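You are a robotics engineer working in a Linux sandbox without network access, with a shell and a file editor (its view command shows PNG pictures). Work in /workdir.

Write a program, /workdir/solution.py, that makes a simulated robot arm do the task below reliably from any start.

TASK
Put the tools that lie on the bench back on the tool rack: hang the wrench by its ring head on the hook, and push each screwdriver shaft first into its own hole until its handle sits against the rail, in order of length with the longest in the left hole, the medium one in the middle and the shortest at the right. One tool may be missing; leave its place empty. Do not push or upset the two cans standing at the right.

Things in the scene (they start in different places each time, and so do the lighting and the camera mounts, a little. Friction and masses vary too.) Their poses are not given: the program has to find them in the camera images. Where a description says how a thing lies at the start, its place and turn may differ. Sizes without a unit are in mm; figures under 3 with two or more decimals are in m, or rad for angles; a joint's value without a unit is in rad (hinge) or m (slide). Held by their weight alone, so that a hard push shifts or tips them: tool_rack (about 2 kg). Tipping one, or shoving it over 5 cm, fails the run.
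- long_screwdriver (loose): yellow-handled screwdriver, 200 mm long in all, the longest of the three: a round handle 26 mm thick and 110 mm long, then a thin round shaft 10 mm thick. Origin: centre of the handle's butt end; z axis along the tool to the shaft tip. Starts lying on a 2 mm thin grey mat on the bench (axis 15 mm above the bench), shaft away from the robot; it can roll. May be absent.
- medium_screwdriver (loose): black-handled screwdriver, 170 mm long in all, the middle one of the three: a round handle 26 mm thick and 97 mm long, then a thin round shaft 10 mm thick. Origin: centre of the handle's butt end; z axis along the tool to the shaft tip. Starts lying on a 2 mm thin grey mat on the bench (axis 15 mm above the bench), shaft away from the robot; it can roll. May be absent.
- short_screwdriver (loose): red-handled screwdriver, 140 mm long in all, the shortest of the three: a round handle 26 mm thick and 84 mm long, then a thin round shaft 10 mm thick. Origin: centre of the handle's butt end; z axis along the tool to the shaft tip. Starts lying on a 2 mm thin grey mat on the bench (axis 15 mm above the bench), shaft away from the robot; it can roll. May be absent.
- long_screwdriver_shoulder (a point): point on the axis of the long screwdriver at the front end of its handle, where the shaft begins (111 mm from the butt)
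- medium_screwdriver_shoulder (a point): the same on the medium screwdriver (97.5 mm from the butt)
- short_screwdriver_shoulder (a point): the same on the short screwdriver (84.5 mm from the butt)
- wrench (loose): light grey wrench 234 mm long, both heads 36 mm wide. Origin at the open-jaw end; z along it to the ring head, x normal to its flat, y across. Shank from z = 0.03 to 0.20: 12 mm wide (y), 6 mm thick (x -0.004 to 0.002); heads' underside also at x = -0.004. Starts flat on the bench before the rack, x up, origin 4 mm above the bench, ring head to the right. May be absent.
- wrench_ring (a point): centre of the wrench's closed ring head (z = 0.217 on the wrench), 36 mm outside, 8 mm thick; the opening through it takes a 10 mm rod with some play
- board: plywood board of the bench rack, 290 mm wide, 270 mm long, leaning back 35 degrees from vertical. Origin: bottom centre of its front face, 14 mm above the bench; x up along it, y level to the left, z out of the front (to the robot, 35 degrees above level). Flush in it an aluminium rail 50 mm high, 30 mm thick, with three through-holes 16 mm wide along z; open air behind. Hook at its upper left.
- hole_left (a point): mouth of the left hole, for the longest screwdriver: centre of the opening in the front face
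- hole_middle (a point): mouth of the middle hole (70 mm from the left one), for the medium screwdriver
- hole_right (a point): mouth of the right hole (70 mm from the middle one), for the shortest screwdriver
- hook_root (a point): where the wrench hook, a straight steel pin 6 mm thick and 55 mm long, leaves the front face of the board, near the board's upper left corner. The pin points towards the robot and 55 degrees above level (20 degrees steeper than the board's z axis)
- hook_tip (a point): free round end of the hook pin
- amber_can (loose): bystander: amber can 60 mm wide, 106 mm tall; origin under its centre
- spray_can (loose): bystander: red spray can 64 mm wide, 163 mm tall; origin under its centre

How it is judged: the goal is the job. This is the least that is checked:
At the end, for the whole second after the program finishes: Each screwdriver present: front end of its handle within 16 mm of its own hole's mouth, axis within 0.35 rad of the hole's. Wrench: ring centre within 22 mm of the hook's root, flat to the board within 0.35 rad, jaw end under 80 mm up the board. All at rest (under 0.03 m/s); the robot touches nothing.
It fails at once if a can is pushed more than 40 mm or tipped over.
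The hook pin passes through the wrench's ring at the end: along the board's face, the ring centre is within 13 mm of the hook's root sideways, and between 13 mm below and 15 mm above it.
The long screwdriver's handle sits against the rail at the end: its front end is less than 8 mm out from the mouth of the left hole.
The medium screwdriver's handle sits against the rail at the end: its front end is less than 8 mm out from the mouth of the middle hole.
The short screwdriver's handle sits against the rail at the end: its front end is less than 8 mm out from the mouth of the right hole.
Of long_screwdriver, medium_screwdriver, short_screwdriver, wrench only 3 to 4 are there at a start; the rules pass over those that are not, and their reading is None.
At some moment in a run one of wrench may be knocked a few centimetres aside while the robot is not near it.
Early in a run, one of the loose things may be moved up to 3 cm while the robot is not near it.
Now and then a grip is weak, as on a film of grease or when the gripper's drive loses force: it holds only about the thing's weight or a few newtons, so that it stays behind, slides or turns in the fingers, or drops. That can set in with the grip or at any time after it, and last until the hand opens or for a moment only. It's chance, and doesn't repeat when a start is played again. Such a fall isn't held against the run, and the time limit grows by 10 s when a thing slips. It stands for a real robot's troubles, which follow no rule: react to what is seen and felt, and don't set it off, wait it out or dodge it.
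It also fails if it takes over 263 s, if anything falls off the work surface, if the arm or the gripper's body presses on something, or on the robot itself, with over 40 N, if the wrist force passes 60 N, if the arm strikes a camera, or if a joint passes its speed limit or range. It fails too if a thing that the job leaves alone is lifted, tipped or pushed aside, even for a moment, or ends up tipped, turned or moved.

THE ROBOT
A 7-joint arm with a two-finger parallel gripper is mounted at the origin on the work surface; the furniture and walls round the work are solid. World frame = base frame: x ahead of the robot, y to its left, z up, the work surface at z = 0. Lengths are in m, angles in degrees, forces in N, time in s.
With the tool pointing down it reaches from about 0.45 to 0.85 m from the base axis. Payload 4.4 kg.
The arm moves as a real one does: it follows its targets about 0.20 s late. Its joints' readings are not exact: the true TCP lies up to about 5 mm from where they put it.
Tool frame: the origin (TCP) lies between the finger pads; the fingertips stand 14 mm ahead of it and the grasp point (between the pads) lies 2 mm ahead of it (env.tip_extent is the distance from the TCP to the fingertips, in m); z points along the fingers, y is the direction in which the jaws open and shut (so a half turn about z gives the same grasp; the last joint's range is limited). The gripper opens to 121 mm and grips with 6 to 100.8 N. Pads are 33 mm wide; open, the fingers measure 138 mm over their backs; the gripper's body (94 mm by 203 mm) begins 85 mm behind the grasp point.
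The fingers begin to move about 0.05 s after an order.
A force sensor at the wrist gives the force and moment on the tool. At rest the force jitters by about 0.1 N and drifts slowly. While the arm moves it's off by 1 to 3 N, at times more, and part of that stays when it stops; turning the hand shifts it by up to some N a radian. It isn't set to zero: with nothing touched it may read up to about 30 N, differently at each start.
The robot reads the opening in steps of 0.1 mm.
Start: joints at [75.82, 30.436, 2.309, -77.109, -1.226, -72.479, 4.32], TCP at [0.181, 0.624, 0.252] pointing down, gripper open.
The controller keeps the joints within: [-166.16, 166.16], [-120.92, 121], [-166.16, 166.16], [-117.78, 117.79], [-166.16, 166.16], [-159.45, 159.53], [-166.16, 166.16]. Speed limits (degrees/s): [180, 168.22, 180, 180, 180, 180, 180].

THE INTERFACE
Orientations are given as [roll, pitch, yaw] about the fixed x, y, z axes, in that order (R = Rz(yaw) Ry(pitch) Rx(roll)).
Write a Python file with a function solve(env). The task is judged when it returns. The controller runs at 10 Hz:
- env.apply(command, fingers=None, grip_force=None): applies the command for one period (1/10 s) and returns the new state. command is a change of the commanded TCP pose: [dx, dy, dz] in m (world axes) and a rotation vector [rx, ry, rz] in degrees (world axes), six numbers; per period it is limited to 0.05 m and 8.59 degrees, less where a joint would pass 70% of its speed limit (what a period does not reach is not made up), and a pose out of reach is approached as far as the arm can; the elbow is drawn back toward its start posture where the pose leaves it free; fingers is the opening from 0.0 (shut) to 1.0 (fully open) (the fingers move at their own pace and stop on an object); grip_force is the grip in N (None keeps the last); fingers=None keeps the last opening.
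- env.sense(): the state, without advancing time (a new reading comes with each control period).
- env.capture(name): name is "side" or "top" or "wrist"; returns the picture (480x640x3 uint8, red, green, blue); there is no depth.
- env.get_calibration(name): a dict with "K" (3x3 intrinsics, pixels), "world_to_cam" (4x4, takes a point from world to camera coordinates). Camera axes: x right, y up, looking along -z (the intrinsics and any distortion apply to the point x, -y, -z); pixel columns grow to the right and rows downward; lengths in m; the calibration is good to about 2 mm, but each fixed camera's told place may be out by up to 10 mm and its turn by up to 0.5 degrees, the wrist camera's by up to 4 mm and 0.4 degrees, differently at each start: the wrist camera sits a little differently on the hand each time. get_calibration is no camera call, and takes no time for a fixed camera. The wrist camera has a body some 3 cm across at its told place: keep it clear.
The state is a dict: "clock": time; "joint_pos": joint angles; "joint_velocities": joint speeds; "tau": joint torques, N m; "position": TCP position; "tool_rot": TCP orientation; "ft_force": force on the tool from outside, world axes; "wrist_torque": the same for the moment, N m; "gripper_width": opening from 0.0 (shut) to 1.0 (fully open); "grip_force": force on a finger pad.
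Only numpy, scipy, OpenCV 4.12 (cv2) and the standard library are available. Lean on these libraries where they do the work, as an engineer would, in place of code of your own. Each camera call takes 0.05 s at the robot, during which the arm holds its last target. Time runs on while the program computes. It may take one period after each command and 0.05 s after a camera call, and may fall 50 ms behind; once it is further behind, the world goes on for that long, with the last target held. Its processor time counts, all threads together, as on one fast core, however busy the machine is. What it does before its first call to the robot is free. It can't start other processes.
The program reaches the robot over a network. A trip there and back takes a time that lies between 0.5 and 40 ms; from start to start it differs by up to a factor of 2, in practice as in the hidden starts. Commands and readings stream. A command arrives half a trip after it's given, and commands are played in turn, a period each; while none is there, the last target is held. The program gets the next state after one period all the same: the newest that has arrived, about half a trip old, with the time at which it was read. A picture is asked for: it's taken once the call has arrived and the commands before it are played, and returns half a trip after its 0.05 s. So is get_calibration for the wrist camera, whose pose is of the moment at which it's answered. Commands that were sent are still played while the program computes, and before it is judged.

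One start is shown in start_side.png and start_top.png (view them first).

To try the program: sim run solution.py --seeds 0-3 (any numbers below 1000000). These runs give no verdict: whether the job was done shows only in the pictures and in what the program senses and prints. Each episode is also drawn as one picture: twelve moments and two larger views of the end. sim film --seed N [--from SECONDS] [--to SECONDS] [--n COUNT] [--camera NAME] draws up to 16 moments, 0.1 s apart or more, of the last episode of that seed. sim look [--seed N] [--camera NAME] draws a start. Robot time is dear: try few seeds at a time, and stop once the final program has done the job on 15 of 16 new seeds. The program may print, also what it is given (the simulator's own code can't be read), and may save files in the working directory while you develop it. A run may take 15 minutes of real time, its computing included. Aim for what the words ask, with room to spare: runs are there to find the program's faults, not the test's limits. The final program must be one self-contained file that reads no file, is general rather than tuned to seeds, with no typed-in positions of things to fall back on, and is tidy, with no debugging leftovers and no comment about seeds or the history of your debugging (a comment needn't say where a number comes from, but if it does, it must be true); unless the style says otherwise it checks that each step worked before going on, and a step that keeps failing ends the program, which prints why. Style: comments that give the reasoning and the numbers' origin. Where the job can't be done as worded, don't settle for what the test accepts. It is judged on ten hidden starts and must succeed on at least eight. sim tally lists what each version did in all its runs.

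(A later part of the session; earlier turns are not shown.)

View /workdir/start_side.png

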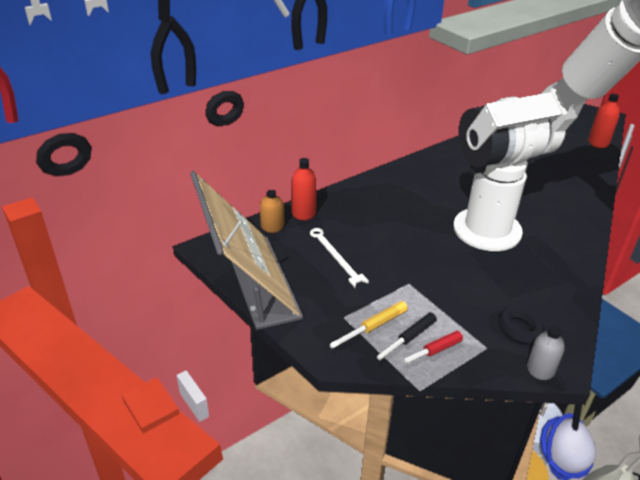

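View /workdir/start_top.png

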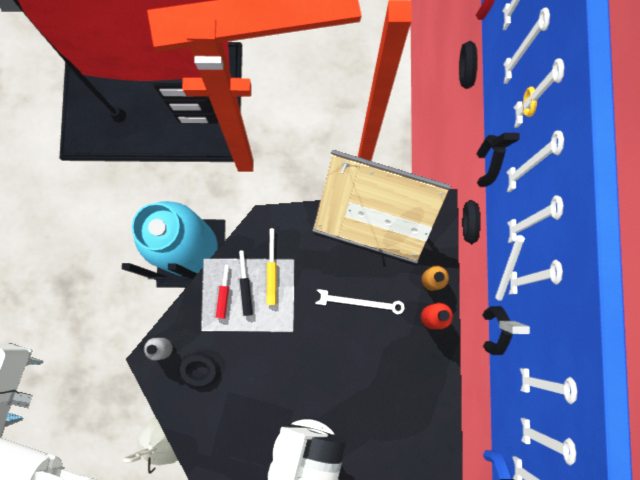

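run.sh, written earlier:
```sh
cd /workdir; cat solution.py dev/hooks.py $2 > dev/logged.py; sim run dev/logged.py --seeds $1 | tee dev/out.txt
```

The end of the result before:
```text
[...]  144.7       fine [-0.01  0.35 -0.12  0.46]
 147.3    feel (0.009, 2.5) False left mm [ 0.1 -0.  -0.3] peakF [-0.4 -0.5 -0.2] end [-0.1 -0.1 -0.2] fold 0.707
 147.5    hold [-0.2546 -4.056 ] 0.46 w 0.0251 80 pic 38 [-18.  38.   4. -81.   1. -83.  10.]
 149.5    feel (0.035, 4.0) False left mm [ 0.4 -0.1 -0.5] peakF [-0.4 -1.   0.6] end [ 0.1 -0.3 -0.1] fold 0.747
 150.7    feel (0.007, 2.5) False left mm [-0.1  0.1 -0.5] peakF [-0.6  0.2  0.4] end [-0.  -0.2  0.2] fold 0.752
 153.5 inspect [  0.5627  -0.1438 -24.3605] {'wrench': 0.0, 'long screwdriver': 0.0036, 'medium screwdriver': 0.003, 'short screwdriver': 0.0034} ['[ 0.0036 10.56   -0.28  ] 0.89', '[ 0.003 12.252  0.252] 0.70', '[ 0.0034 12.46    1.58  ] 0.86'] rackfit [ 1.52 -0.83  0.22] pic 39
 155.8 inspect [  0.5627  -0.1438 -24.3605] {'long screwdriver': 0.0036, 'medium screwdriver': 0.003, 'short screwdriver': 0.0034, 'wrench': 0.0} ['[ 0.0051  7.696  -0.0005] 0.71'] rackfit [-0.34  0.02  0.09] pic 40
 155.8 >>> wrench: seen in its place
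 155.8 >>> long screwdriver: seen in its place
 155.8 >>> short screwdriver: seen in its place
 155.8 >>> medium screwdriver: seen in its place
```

```bash
cd /workdir; python3 - <<'E'
s=open('dev/t4.py').read()
s=s.replace("    t=[t for t","    if p['held']!=last: last=p['held'];G=p['grasp']\n    p['grasp']=G\n    t=[t for t").replace("tag=sys","last=None;tag=sys")
open('dev/t4.py','w').write(s)
E
python3 -W ignore dev/t4.py 9737;python3 -W ignore dev/t4.py 2728; python3 -c "
import sys,pickle;sys.path.append('dev');from mont import *
mont([cv2.resize(pickle.load(open(f'dev/d/{i}.pkl','rb'))['im'][0:250,325:400],None,fx=3,fy=3,interpolation=cv2.INTER_NEAREST) for i in '9737_16 9737_18 9737_33 9737_35 2728_16 2728_18 2728_19 2728_20'.split()],c=8)"
```

View /workdir/dev/m.png

```text
16 long pick [ 0.58 -0.26 28.    0.4  -0.2  18.   -0.51  1.07   nan]
17 long pick [ 0.47 -0.32 28.    0.86  0.44 18.   -0.52  0.9    nan]
18 long insert [ 0.77  0.2  28.    1.15  0.4  18.    0.35  0.82   nan]
19 long insert [ 0.8   0.2  28.    1.12  0.4  18.    0.34  0.79   nan]
20 long insert [ 0.75  0.19 28.    1.1   0.35 18.    0.2   0.66   nan]
25 shor pick [ 0.63 -0.11 27.    0.77  0.48 30.    0.89 -0.73  1.02]
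26 shor pick [ 0.62 -0.12 27.    0.8   0.54 30.   -1.61 -0.35  1.04]
27 shor insert [ 0.54  0.35 27.    0.73  0.36 30.   -1.14  0.01  0.46]
28 shor insert [ 0.52  0.1  27.    0.73  0.34 23.   -1.51 -0.38  1.47]
33 medi pick [ 0.98  0.04 27.   -0.23 -0.85 30.   -0.64  0.97  1.22]
34 medi pick [ 0.94 -0.   27.   -0.11 -0.82 30.   -0.67  0.59  1.07]
35 medi insert [ 0.62 -0.03 27.    0.77  0.31 30.     nan  1.04  1.18]
36 medi insert [ 0.57 -0.04 22.    0.72  0.31 30.   -0.48  1.01  1.18]
37 medi insert [ 0.54 -0.06 21.    0.64  0.33 30.   -0.29  1.14  1.27]
38 medi insert [ 0.58 -0.04 27.    0.66  0.29 27.    0.36  0.92   nan]
16 long pick [-0.66  0.16 27.   -0.07  0.04 30.    1.39  2.35  1.29]
17 long pick [-0.3  -0.22 27.    0.03 -0.06 30.    1.59  2.53  1.37]
18 long insert [-0.16  0.24 27.   -0.49  0.35 28.    2.1   2.66  2.34]
19 long insert [-0.15  0.25 27.   -0.53  0.44 28.    2.06  2.71  2.35]
20 long insert [-0.12  0.23 27.   -0.5   0.45 29.    2.07  2.75  2.5 ]
21 long insert [-0.15  0.24 27.   -0.52  0.42 28.    2.07  2.7   2.38]
22 long insert [-0.24  0.23 27.   -0.65  0.42 28.    2.13  2.78  2.52]
23 long insert [-0.32  0.26 27.   -0.77  0.45 28.    2.11  2.81  2.51]
24 long insert [-0.24  0.24 27.   -0.67  0.38 27.    1.92  2.65   nan]
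28 shor pick [-0.13 -0.02 27.   -0.06  0.22 30.   -0.65  0.27  1.51]
29 shor pick [-1.22 -0.65 27.   -1.47 -0.42 30.   -0.32 -0.18 -4.87]
30 shor insert [-1.14 -0.44 27.   -1.61  0.11 30.   -0.16  0.24 -2.51]
31 shor insert [-1.17 -0.42 27.   -1.61  0.13 30.   -0.23  0.23 -3.7 ]
32 shor insert [-1.22 -0.41 27.   -1.54  0.13 26.   -0.35  0.07 -2.14]
```

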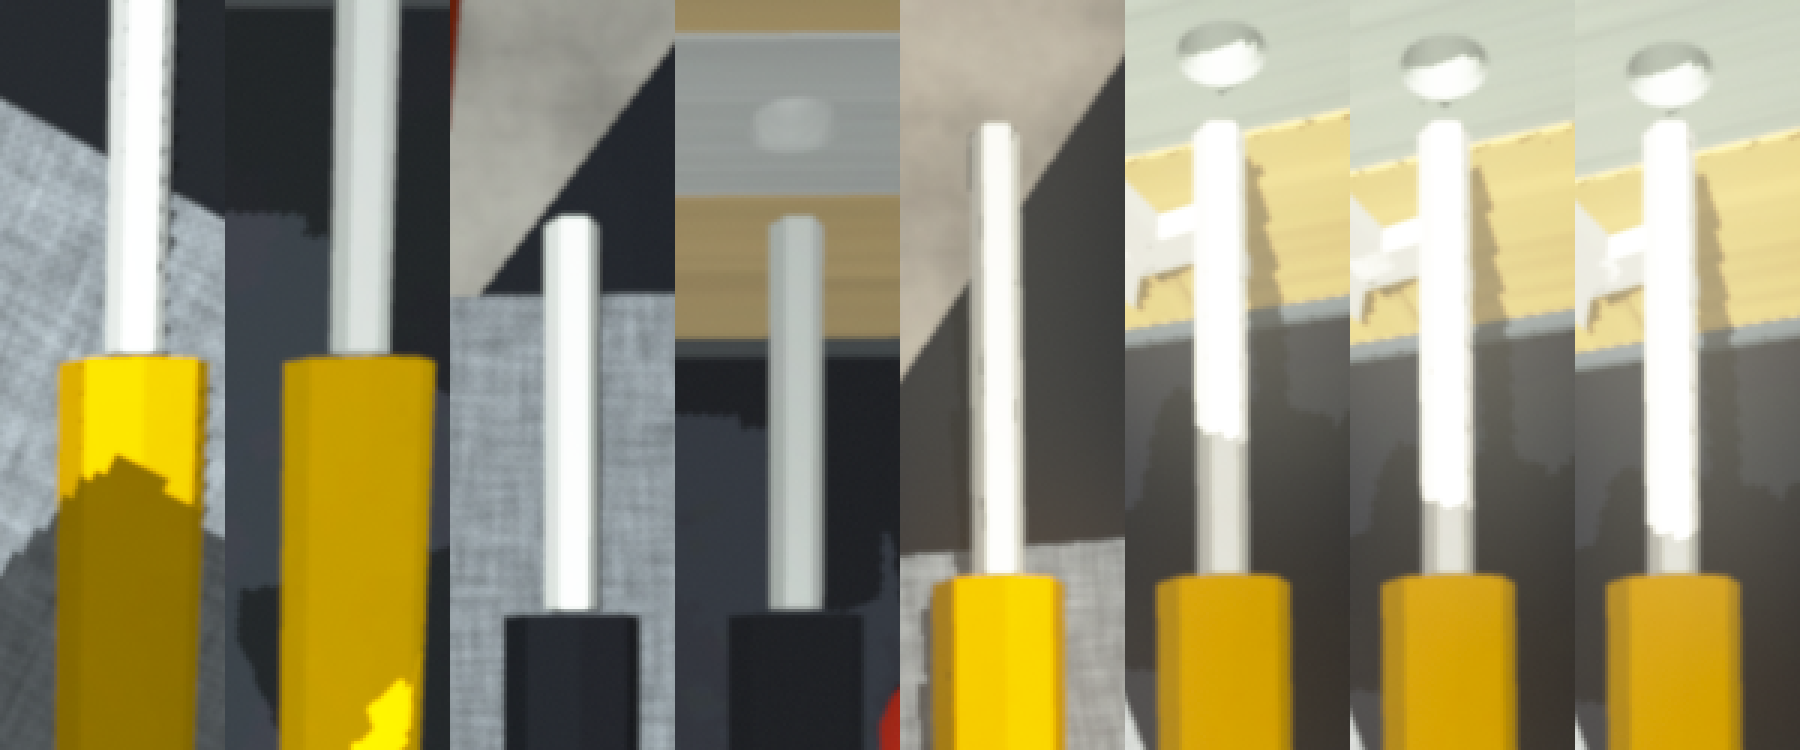

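```bash
cd /workdir; PYTHONPATH=dev python3 - <<'E'
from ed import *
with Ed() as e:
    e.r("face(tool.handle, (-0.009, -0.002, 0.002, 0.009), 1))","face(tool.handle, (-0.009, -0.002, 0.002, 0.009), 1, 0.011))")
    e.between("    start, spread = np.r_[start, 0, 0]","def find_cans",'''    # The probes on one edge share its errors. Shading shifts the sides by up to a pixel, the two
    # ends by half that (measured), and a black handle's own shadow looks just like the handle.
    trust = np.array([0 if tool.colour == "black" else 0.15, 0.12, 0.5, 0.5])[group[:, 0]]
    x = start = np.r_[start, 0, 0]
    spread = np.r_[spread, 0.0003, 0.0003]

    def errors(x):
        return np.r_[weights * np.sum((pixels(x) - found) * normals, axis=1), 0.3 * (x - start) / spread]

    for reach in (6, 3):
        offsets, steepness = find_colour_edges(view, pixels(x), normals, reach)
        found, weights = pixels(x) + offsets[:, None] * normals, trust * ramp(steepness, 10, 40)
        x = least_squares(errors, x, loss="soft_l1", f_scale=0.2, x_scale=spread, max_nfev=8).x
    return x[:4]


''')
    e.r("def find_colour_edges(view, pixels, normal):","def find_colour_edges(view, pixels, normals, reach):")
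    e.r("np.arange(-5, 5.1, 0.25)\n    probes = pixels[:, None] + offsets[:, None] * normal\n","np.arange(-reach, reach + 0.1, 0.25)\n    probes = pixels[:, None] + offsets[:, None] * normals[:, None]\n")
    e.r("""            change = fit_held_screwdriver(view, self.held, self.arm.pose, self.grasp,
                                          np.r_[change, self.bias], (0.003, 3.0, 1e-6, 1e-6))[:2]
""","""            start = change if np.any(np.abs(change) > (0.002, 3.0)) else (0, 0)
            change = fit_held_screwdriver(view, self.held, self.arm.pose, self.grasp,
                                          np.r_[start, self.bias], (0.003, 3.0, 0.0002, 1e-6))[:2]
""")
    e.r("WRENCH else 0.7)","WRENCH else 1.1)")
    e.r("6 mm/s makes up to 18 N (measured).\n        touched = arm.feel(hand(-0.005), 0.006, 2.5)","this speed makes up to 20 N (measured).\n        touched = arm.feel(hand(-0.005), 0.005, 2.2)")
    e.r("arm.feel(hand(0.008), 0.025, 5.0)","arm.feel(hand(0.007), 0.025, 4.0)")
E
cat > dev/t5.py <<'E'
import sys,pickle,glob,types;sys.path[:0]=['dev','.']
import solution as S
from solution import *
np.set_printoptions(precision=2,suppress=True,linewidth=170)
f=S.fit_held_screwdriver
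def g(*a):
    r=f(*a);print(i,a[1].name[:4],r*(1e3,1,1e3,1e3));return r
S.fit_held_screwdriver=g
for tag in sys.argv[1:]:
  last=None
  for i in range(len(glob.glob(f'dev/d/{tag}_*'))):
    p=pickle.load(open(f'dev/d/{tag}_{i}.pkl','rb'))
    if not p['held'] or p['name']!='wrist' or p['held']=='wrench': last=None;continue
    t=[t for t in TOOLS if t.name==p['held']][0];v=View(p['im'],p['K'],p['cam']);v.unhidden=p['mask'].astype('f4')
    if not last: j=Job.__new__(Job)
    j.arm=types.SimpleNamespace(look=lambda:v,pose=p['hand'],opening=p['opening']);j.held=t
    if not last: j.grasp=p['grasp'];j.note_hold();G=j.grasp;last=1
    else:
        j.grasp=G
        try:j.check_hold()
        except StepFailed as e: print(e)
E
python3 dev/t5.py 9737 2728
```

```text
16 long [-0.53  0.    0.28  0.  ]
17 long [-0.04 -0.42  0.28  0.  ]
18 long [ 0.1  -1.03  0.29  0.  ]
19 long [ 0.08 -0.98  0.29  0.  ]
20 long [ 0.01 -0.92  0.29  0.  ]
25 shor [-0.25 -0.    0.36  0.61]
26 shor [-0.01 -0.11  0.37  0.61]
27 shor [0.24 1.2  0.46 0.61]
28 shor [ 0.16 -0.05  0.37  0.61]
33 medi [-0.01 -0.   -0.1   0.44]
34 medi [-0.07 -0.06 -0.1   0.44]
35 medi [0.08 0.13 0.23 0.44]
36 medi [0.06 0.11 0.2  0.44]
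37 medi [0.12 0.14 0.18 0.44]
38 medi [ 1.11 -4.95 -0.19  0.44]
16 long [-0.48 -0.   -0.16  0.9 ]
17 long [ 0.03 -0.02 -0.11  0.9 ]
18 long [ 0.19 -0.32 -0.2   0.9 ]
19 long [ 0.21 -0.32 -0.2   0.9 ]
20 long [ 0.3  -1.2  -0.25  0.9 ]
21 long [ 0.2  -0.33 -0.2   0.9 ]
22 long [ 0.25 -0.35 -0.24  0.9 ]
23 long [ 0.27 -0.37 -0.27  0.9 ]
24 long [ 0.1   0.97 -0.17  0.9 ]
28 shor [ 0.24 -0.   -0.03  0.36]
29 shor [-1.11  5.29 -0.14  0.36]
30 shor [-0.81  5.12 -0.15  0.36]
31 shor [-0.82  5.14 -0.14  0.36]
32 shor [-0.55  2.88 -0.37  0.36]
```

```bash
cd /workdir; PYTHONPATH=dev python3 - <<'E'
from ed import *
with Ed() as e:
    e.r('''    def check_hold(self):
        """Measure the tool in the hand. If it has shifted, update the grasp and return True."""
''','''    def measure_hold(self):
        """(slide, droop) of the tool in the hand, compared with the grasp as last known."""
''')
    e.between("        moved = abs(change[0])","    def present_to_rack",'''        return change

    def check_hold(self):
        """If the tool has shifted in the hand, update the grasp and return True."""
        scatter = (0.0012, 3.0 if self.held is WRENCH else 1.1)  # of a tool that has not; measured

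        def size(change):
            return np.abs(change / scatter).max()

        change = self.measure_hold()
        if size(change) > 1:  # an edge just behind the tip can feign this: try another background
            self.arm.move(self.arm.target @ shift(-0.007, 0, -0.003))
            self.arm.rest()
            change = min(change, self.measure_hold(), key=size)
        if size(change) > 1:
            self.grasp = slipped(self.grasp, *change)
        return size(change) > 1

''')
E
cat > dev/sum.sh <<'E'
cd /workdir; for t in $(grep -o 'log [0-9]*' dev/out.txt | cut -d' ' -f2); do echo "== $t"; grep -E "cal |>>>|grasp|inspect|0.009, 2.5\) True|lay_down|push_home|survey" dev/r$t.txt | sed 's/ screwdriver//g; s/  */ /g' | cut -c1-${1:-230}; done
E
rm dev/d/* dev/r[0-9]*; bash dev/run.sh 2-5; bash dev/sum.sh
```

```text
seed 2: ran (138.77 s, 2.89 s of it while the program computed)
  peaks (forces smoothed over 0.04 s; joint_speed as a share of its limit): {'wrist_N': 19.41, 'joint_speed': 0.54}
  printed:
    [107] short screwdriver, attempt 1: the grip is weak
    [137] wrench: seen in its place
    [137] long screwdriver: seen in its place
    [137] short screwdriver: seen in its place
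    [137] medium screwdriver: not there
    log 6686 weak [103.3, 103.6, 103.9, 104.2, 104.5, 104.8, 105.2, 105.5, 105.8, 106.1, 106.4, 106.7]
seed 3: ran (122.43 s, 2.35 s of it while the program computed)
  peaks (forces smoothed over 0.04 s; joint_speed as a share of its limit): {'wrist_N': 13.16, 'joint_speed': 0.57}
  printed:
    [121] wrench: not there
    [121] long screwdriver: seen in its place
    [121] short screwdriver: seen in its place
    [121] medium screwdriver: seen in its place
    log 3674 weak []
seed 4: stopped at 164.24 s: the force at the wrist passed 60 N (164.24 s, 3.32 s of it while the program computed)
  peaks (forces smoothed over 0.04 s; joint_speed as a share of its limit): {'wrist_N': 62.62, 'joint_speed': 0.55}
  printed:
    [63] long screwdriver, attempt 1: it turned far in the fingers
    [78] long screwdriver, attempt 2: it turned far in the fingers
    [94] long screwdriver, attempt 3: it turned far in the fingers
    log 1598 weak [59.1, 59.4, 59.7, 61.1, 61.4, 61.7, 62.0, 62.3, 76.1, 76.4, 76.7, 77.0, 77.3, 77.6, 91.5, 91.8, 92.2, 92.5, 92.8, 93.0, 163.5, 163.8, 164.1]
seed 5: ran (153.39 s, 2.34 s of it while the program computed)
  peaks (forces smoothed over 0.04 s; joint_speed as a share of its limit): {'wrist_N': 12.74, 'joint_speed': 0.59}
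  printed:
    [152] wrench: seen in its place
    [152] long screwdriver: seen in its place
    [152] short screwdriver: seen in its place
    [152] medium screwdriver: seen in its place
    log 666 weak []
seed 2 drawn, picture: /workdir/pics/film_11_2.png
seed 3 drawn, picture: /workdir/pics/film_11_3.png
seed 4 drawn, picture: /workdir/pics/film_11_4.png
seed 5 drawn, picture: /workdir/pics/film_11_5.png
4 run
== 6686
 0.0 survey {'wren': array([ 0.476, -0.09 , -123.616, 0. ]), 'long': array([ 0.389, 0.177, -14.064, 0. ]), 'shor': array([ 0.384, 0.253, -6.184, 0. ])} [[0.23, -0.199, 0.163], [0.438, -0.321, 0.125], [0.23, 0.388, 0.125]] -0.392
 18.9 cal [ 0.5463 -0.141 -23.3352] [ 0. -0.33 -0.18 -0.11 0.3 0.22 0.09] [ 0.0771 -0.0233 -0.1981]
 23.5 survey {'wren': array([ 0.467, -0.095, -123.6 , 0. ]), 'long': array([ 0.38 , 0.173, -14.064, 0. ]), 'shor': array([ 0.375, 0.249, -6.328, 0. ])} [[0.222, -0.204, 0.163], [0.429, -0.325, 0.125], [0.22, 0.382, 0.125]] -0.396
 32.0 grasp [ 0.105 0. -0.01 ] tilt [ 0. -0.] (0.036000000000000004, True) room 0.021 [ 0.02 20. 0.011]
 53.2 inspect [ 0.5471 -0.1408 -23.731 ] {'wrench': 0.0} ['[ 0.0054 -2.24 -0.0004] 0.78'] rackfit [ 0.78 0.23 -0.4 ] pic 13
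 55.6 grasp [ 0.018 0. -0.0024] tilt [ 5. -0.] (0.05, np.True_) room 0.029 [0.0198 0. 0. ]
 76.2 feel (0.009, 2.5) True left mm [ 7.3 -3.1 -5.3] peakF [-5.1 2. 4.9] end [-1. 0.6 0.8] fold 0.676
 85.8 inspect [ 0.5471 -0.1408 -23.731 ] {'wrench': 0.0, 'long': 0.0086} ['[0.0086 9.3 0. ] 0.89', '[ -0.0039 3.256 -10.744 ] 0.00'] rackfit [-0.04 0.15 -0. ] pic 23
 85.8 push_home long
 92.0 inspect [ 0.5471 -0.1408 -23.731 ] {'wrench': 0.0, 'long': 0.0038} ['[ 0.0038 10.6 0. ] 0.89', '[ -0.0039 3.256 -10.744 ] 0.00'] rackfit [ 0.03 -0.17 -0.04] pic 24
 95.5 grasp [ 0.0423 0. -0.0048] tilt [15. -0.] (0.05, np.True_) room 0.086 [ 0.0166 -18. 0. ]
 107.2 >>> short, attempt 1: the grip is weak
 110.7 grasp [ 0.0362 0. -0.0048] tilt [15. -0.] (0.05, True) room 0.086 [ 0.02 -26. 0. ]
 135.9 inspect [ 0.5471 -0.1408 -23.731 ] {'wrench': 0.0, 'long': 0.0024, 'short': 0.0028} ['[ 0.0024 12.42 0. ] 0.89', '[ 0.0028 12.936 1.468 ] 0.82'] rackfit [ 0.14 -0.58 0.23] pic 35
 137.4 inspect [ 0.5471 -0.1408 -23.731 ] {'long': 0.0024, 'short': 0.0028, 'wrench': 0.0} ['[ 0.0056 -2.144 0.0003] 0.76'] rackfit [ 0.2 -0.25 0.27] pic 36
 137.4 >>> wrench: seen in its place
 137.4 >>> long: seen in its place
 137.4 >>> short: seen in its place
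 137.4 >>> medium: not there
== 3674
 0.0 survey {'long': array([0.382, 0.065, 2.416, 0. ]), 'shor': array([ 0.38 , 0.214, -0.016, 0. ]), 'medi': array([0.363, 0.145, 8. , 0. ])} [[0.303, -0.304, 0.163], [0.449, -0.341, 0.125], [0.22, 0.356, 0.125]] -0.408
 19.5 cal [ 0.5399 -0.1434 -15.4352] [ 0. -0.29 -0.17 -0.04 0.28 0.19 0.18] [ 0.0737 -0.0238 -0.1959]
 24.1 survey {'long': array([0.362, 0.074, 2.144, 0. ]), 'shor': array([ 0.38 , 0.222, -0.016, 0. ]), 'medi': array([0.363, 0.153, 8. , 0. ])} [[0.304, -0.296, 0.163], [0.449, -0.333, 0.125], [0.22, 0.364, 0.125]] -0.4
 28.3 grasp [ 0.018 0. -0.0024] tilt [-5. -0.] (0.05, np.True_) room 0.035 [ 0.0155 15. 0.02 ]
 50.2 feel (0.009, 2.5) True left mm [ 7.6 -2. -5. ] peakF [-5. 1.3 5. ] end [-2.1 0.2 1.9] fold 0.665
 62.0 inspect [ 0.5399 -0.1434 -15.4352] {'long': 0.0024} ['[ 0.0024 13.82 -0.7 ] 0.89', '[ 0.056 7.344 -5.58 ] 0.21', '[0.004 6.628 8.28 ] 0.00'] rackfit [ 0.58 0.05 -0.14] pic 17
 65.5 grasp [ 0.0241 0. -0.0037] tilt [10. -0.] (0.036, np.True_) room 0.019 [ 0.0198 -18. 0. ]
 92.7 inspect [ 0.5399 -0.1434 -15.4352] {'long': 0.003, 'short': 0.003} ['[ 0.003 11.58 0. ] 0.89', '[0.05 9.232 0.6 ] 0.19', '[ 0.003 10.044 0.672] 0.88'] rackfit [ 0.61 -0.55 0.03] pic 24
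 95.3 grasp [ 0.0411 0. -0.0024] tilt [ 5. -0.] (0.05, np.True_) room 0.094 [0.0175 0. 0. ]
 121.1 inspect [ 0.5399 -0.1434 -15.4352] {'long': 0.003, 'medium': 0.0024, 'short': 0.0024} ['[ 0.003 11.3 0. ] 0.89', '[ 0.0024 11.956 0. ] 0.67', '[ 0.0024 11.54 1.12 ] 0.88'] rackfit [ 0.66 -0.44 0. ] pic 31
 121.1 >>> wrench: not there
 121.1 >>> long: seen in its place
 121.1 >>> short: seen in its place
 121.1 >>> medium: seen in its place
== 1598
 0.0 survey {'wren': array([ 0.408, -0.019, -87.856, 0. ]), 'long': array([0.327, 0.248, 1.528, 0. ]), 'shor': array([0.362, 0.167, 5.144, 0. ]), 'medi': array([ 0.373, 0.105, -16.184, 0. ])} [[0.316, -0.288, 0.163], [0.417, -0.31
 18.4 cal [ 0.5735 -0.132 -23.6559] [ 0. -0.37 -0.23 -0.16 0.33 0.28 0.43] [ 0.073 -0.0236 -0.2004]
 23.0 survey {'wren': array([ 0.419, -0.024, -87.784, 0. ]), 'long': array([0.329, 0.258, 2.432, 0. ]), 'shor': array([0.373, 0.162, 5.216, 0. ]), 'medi': array([ 0.384, 0.099, -16.184, 0. ])} [[0.328, -0.294, 0.163], [0.429, -0.3
 27.8 grasp [ 0.12 0. -0.0127] tilt [-10. -0.] (0.036000000000000004, True) room 0.036 [ 0.02 13. 0.011]
 47.5 inspect [ 0.5735 -0.132 -23.6559] {'wrench': 0.0} ['[ 0.0054 -0.6 -0.0006] 0.74'] rackfit [ 0.38 0.32 -0.25] pic 13
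 51.1 grasp [ 0.091 0. -0.0048] tilt [15. -0.] (0.05, np.True_) room 0.027 [ 0.0114 22. 0.02 ]
 63.0 >>> long, attempt 1: it turned far in the fingers
 66.5 grasp [ 0.091 0. -0.0048] tilt [15. -0.] (0.05, np.True_) room 0.031 [ 0.0114 22. 0.02 ]
 78.2 >>> long, attempt 2: it turned far in the fingers
 81.7 grasp [ 0.091 0. -0.0048] tilt [15. -0.] (0.05, np.True_) room 0.032 [ 0.0114 22. 0.02 ]
 93.5 >>> long, attempt 3: it turned far in the fingers
 96.4 grasp [ 0.0423 0. -0.0024] tilt [ 5. -0.] (0.05, np.True_) room 0.021 [ 0.0153 -10. 0.02 ]
 118.6 inspect [ 0.5735 -0.132 -23.6559] {'wrench': 0.0, 'short': 0.0086} ['[ 0.0546 8.852 -4. ] 0.20', '[ 0.0264 11.092 6. ] 0.00', '[ 0.0086 10.84 -1.58 ] 0.86'] rackfit [ 0.4 0.09 -0.24] pic 32
 118.6 push_home short
 124.4 inspect [ 0.5735 -0.132 -23.6559] {'wrench': 0.0, 'short': 0.003} ['[ 0.0514 15.468 -0.252 ] 0.19', '[ 0.0264 10.84 3.16 ] 0.00', '[ 0.003 9.792 -1.58 ] 0.85'] rackfit [ 0.65 -0.4 0.15] pic 33
 126.4 grasp [ 0.0488 0. -0.0024] tilt [ 5. -0.] (0.05, np.True_) room 0.089 [0.0151 0. 0. ]
 150.0 inspect [ 0.5735 -0.132 -23.6559] {'wrench': 0.0, 'medium': 0.0034, 'short': 0.003} ['[ 0.0034 11.552 0. ] 0.73', '[ 0.024 16. 0.448] 0.00', '[ 0.003 10.952 -1.3 ] 0.86'] rackfit [ 0.61 -0.32 0.15] pic 40
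 153.6 grasp [ 0.091 0. -0.0048] tilt [15. -0.] (0.05, np.True_) room 0.036 [ 0.0114 22. 0.02 ]
== 666
 0.0 survey {'wren': array([ 0.421, -0.003, -80.384, 0. ]), 'long': array([0.361, 0.179, 5.544, 0. ]), 'shor': array([ 0.403, 0.119, -8.24 , 0. ]), 'medi': array([0.362, 0.235, 6.712, 0. ])} [[0.39, -0.303, 0.125], [0.305, -0.319,
 18.4 cal [ 0.5684 -0.1186 -20.3157] [ 0. -0.32 -0.24 -0.09 0.32 0.23 0.1 ] [ 0.0717 -0.0242 -0.1989]
 23.0 survey {'wren': array([ 0.486, -0.015, -86.456, 0. ]), 'long': array([0.364, 0.177, 5.544, 0. ]), 'shor': array([ 0.406, 0.117, -8.24 , 0. ]), 'medi': array([0.365, 0.233, 6.712, 0. ])} [[0.307, -0.32, 0.163], [0.393, -0.305
 28.4 grasp [ 0.12 0. -0.0127] tilt [10. -0.] (0.036000000000000004, True) room 0.017 [ 0.02 24. 0.011]
 49.2 inspect [ 0.5684 -0.1186 -20.3157] {'wrench': 0.0} ['[ 0. -0.696 0. ] 0.72'] rackfit [ 0.48 0.21 -0.27] pic 13
 51.6 grasp [ 0.0367 0. -0.0024] tilt [ 5. -0.] (0.036, np.True_) room 0.016 [ 0.0188 22. 0. ]
 73.0 feel (0.009, 2.5) True left mm [ 5.5 -1.9 -3.7] peakF [-4. 1.4 3.9] end [ 0.5 -0. 0.3] fold 0.656
 76.8 feel (0.009, 2.5) True left mm [ 4.5 -1.6 -3.7] peakF [-3.7 1. 3.3] end [-0.1 0.1 -0.1] fold 0.66
 88.5 inspect [ 0.5709 -0.118 -21.4557] {'wrench': 0.0, 'long': 0.0036} ['[ -0.0039 3.256 -10.744 ] 0.00', '[ 0.0036 11.904 -0.952 ] 0.89', '[0.055 5.076 0.168] 0.18'] rackfit [ 2.48 0.65 -1.14] pic 24
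 91.5 grasp [ 0.0301 0. -0.0024] tilt [ 5. -0.] (0.05, True) room 0.07 [ 0.02 -10. 0.02]
 113.9 inspect [ 0.5709 -0.118 -21.4557] {'wrench': 0.0, 'short': 0.0084, 'long': 0.0036} ['[ 0.0084 13.496 -0.252 ] 0.85', '[ 0.0036 12.056 -0.7 ] 0.89', '[ 0.0504 11.624 9.372 ] 0.19'] rackfit [ 0. -0.13 0.02] pic 31
 113.9 push_home short
 120.3 inspect [ 0.5709 -0.118 -21.4557] {'wrench': 0.0, 'short': 0.003, 'long': 0.0036} ['[ 0.003 9.568 -1.3 ] 0.87', '[ 0.0036 11.86 -0.7 ] 0.89', '[0.0527 7.256 0. ] 0.19'] rackfit [ 0.24 -0.36 0.25] pic 32
 123.7 grasp [ 0.0488 0. -0.0037] tilt [10. -0.] (0.05, True) room 0.078 [0.02 0. 0. ]
 149.8 inspect [ 0.5709 -0.118 -21.4557] {'wrench': 0.0, 'short': 0.003, 'long': 0.003, 'medium': 0.003} ['[ 0.003 9.4 -1.3 ] 0.87', '[ 0.003 11.048 -0.7 ] 0.88', '[ 0.003 11.804 0.252] 0.84'] rackfit [ 0.26 -0.33 0.26] pic 39
 152.1 inspect [ 0.5709 -0.118 -21.4557] {'short': 0.003, 'long': 0.003, 'medium': 0.003, 'wrench': 0.0} ['[ 0.006 -0.856 0.0004] 0.77'] rackfit [ 0.2 -0.11 0.27] pic 40
 152.1 >>> wrench: seen in its place
 152.1 >>> long: seen in its place
 152.1 >>> short: seen in its place
 152.1 >>> medium: seen in its place
```

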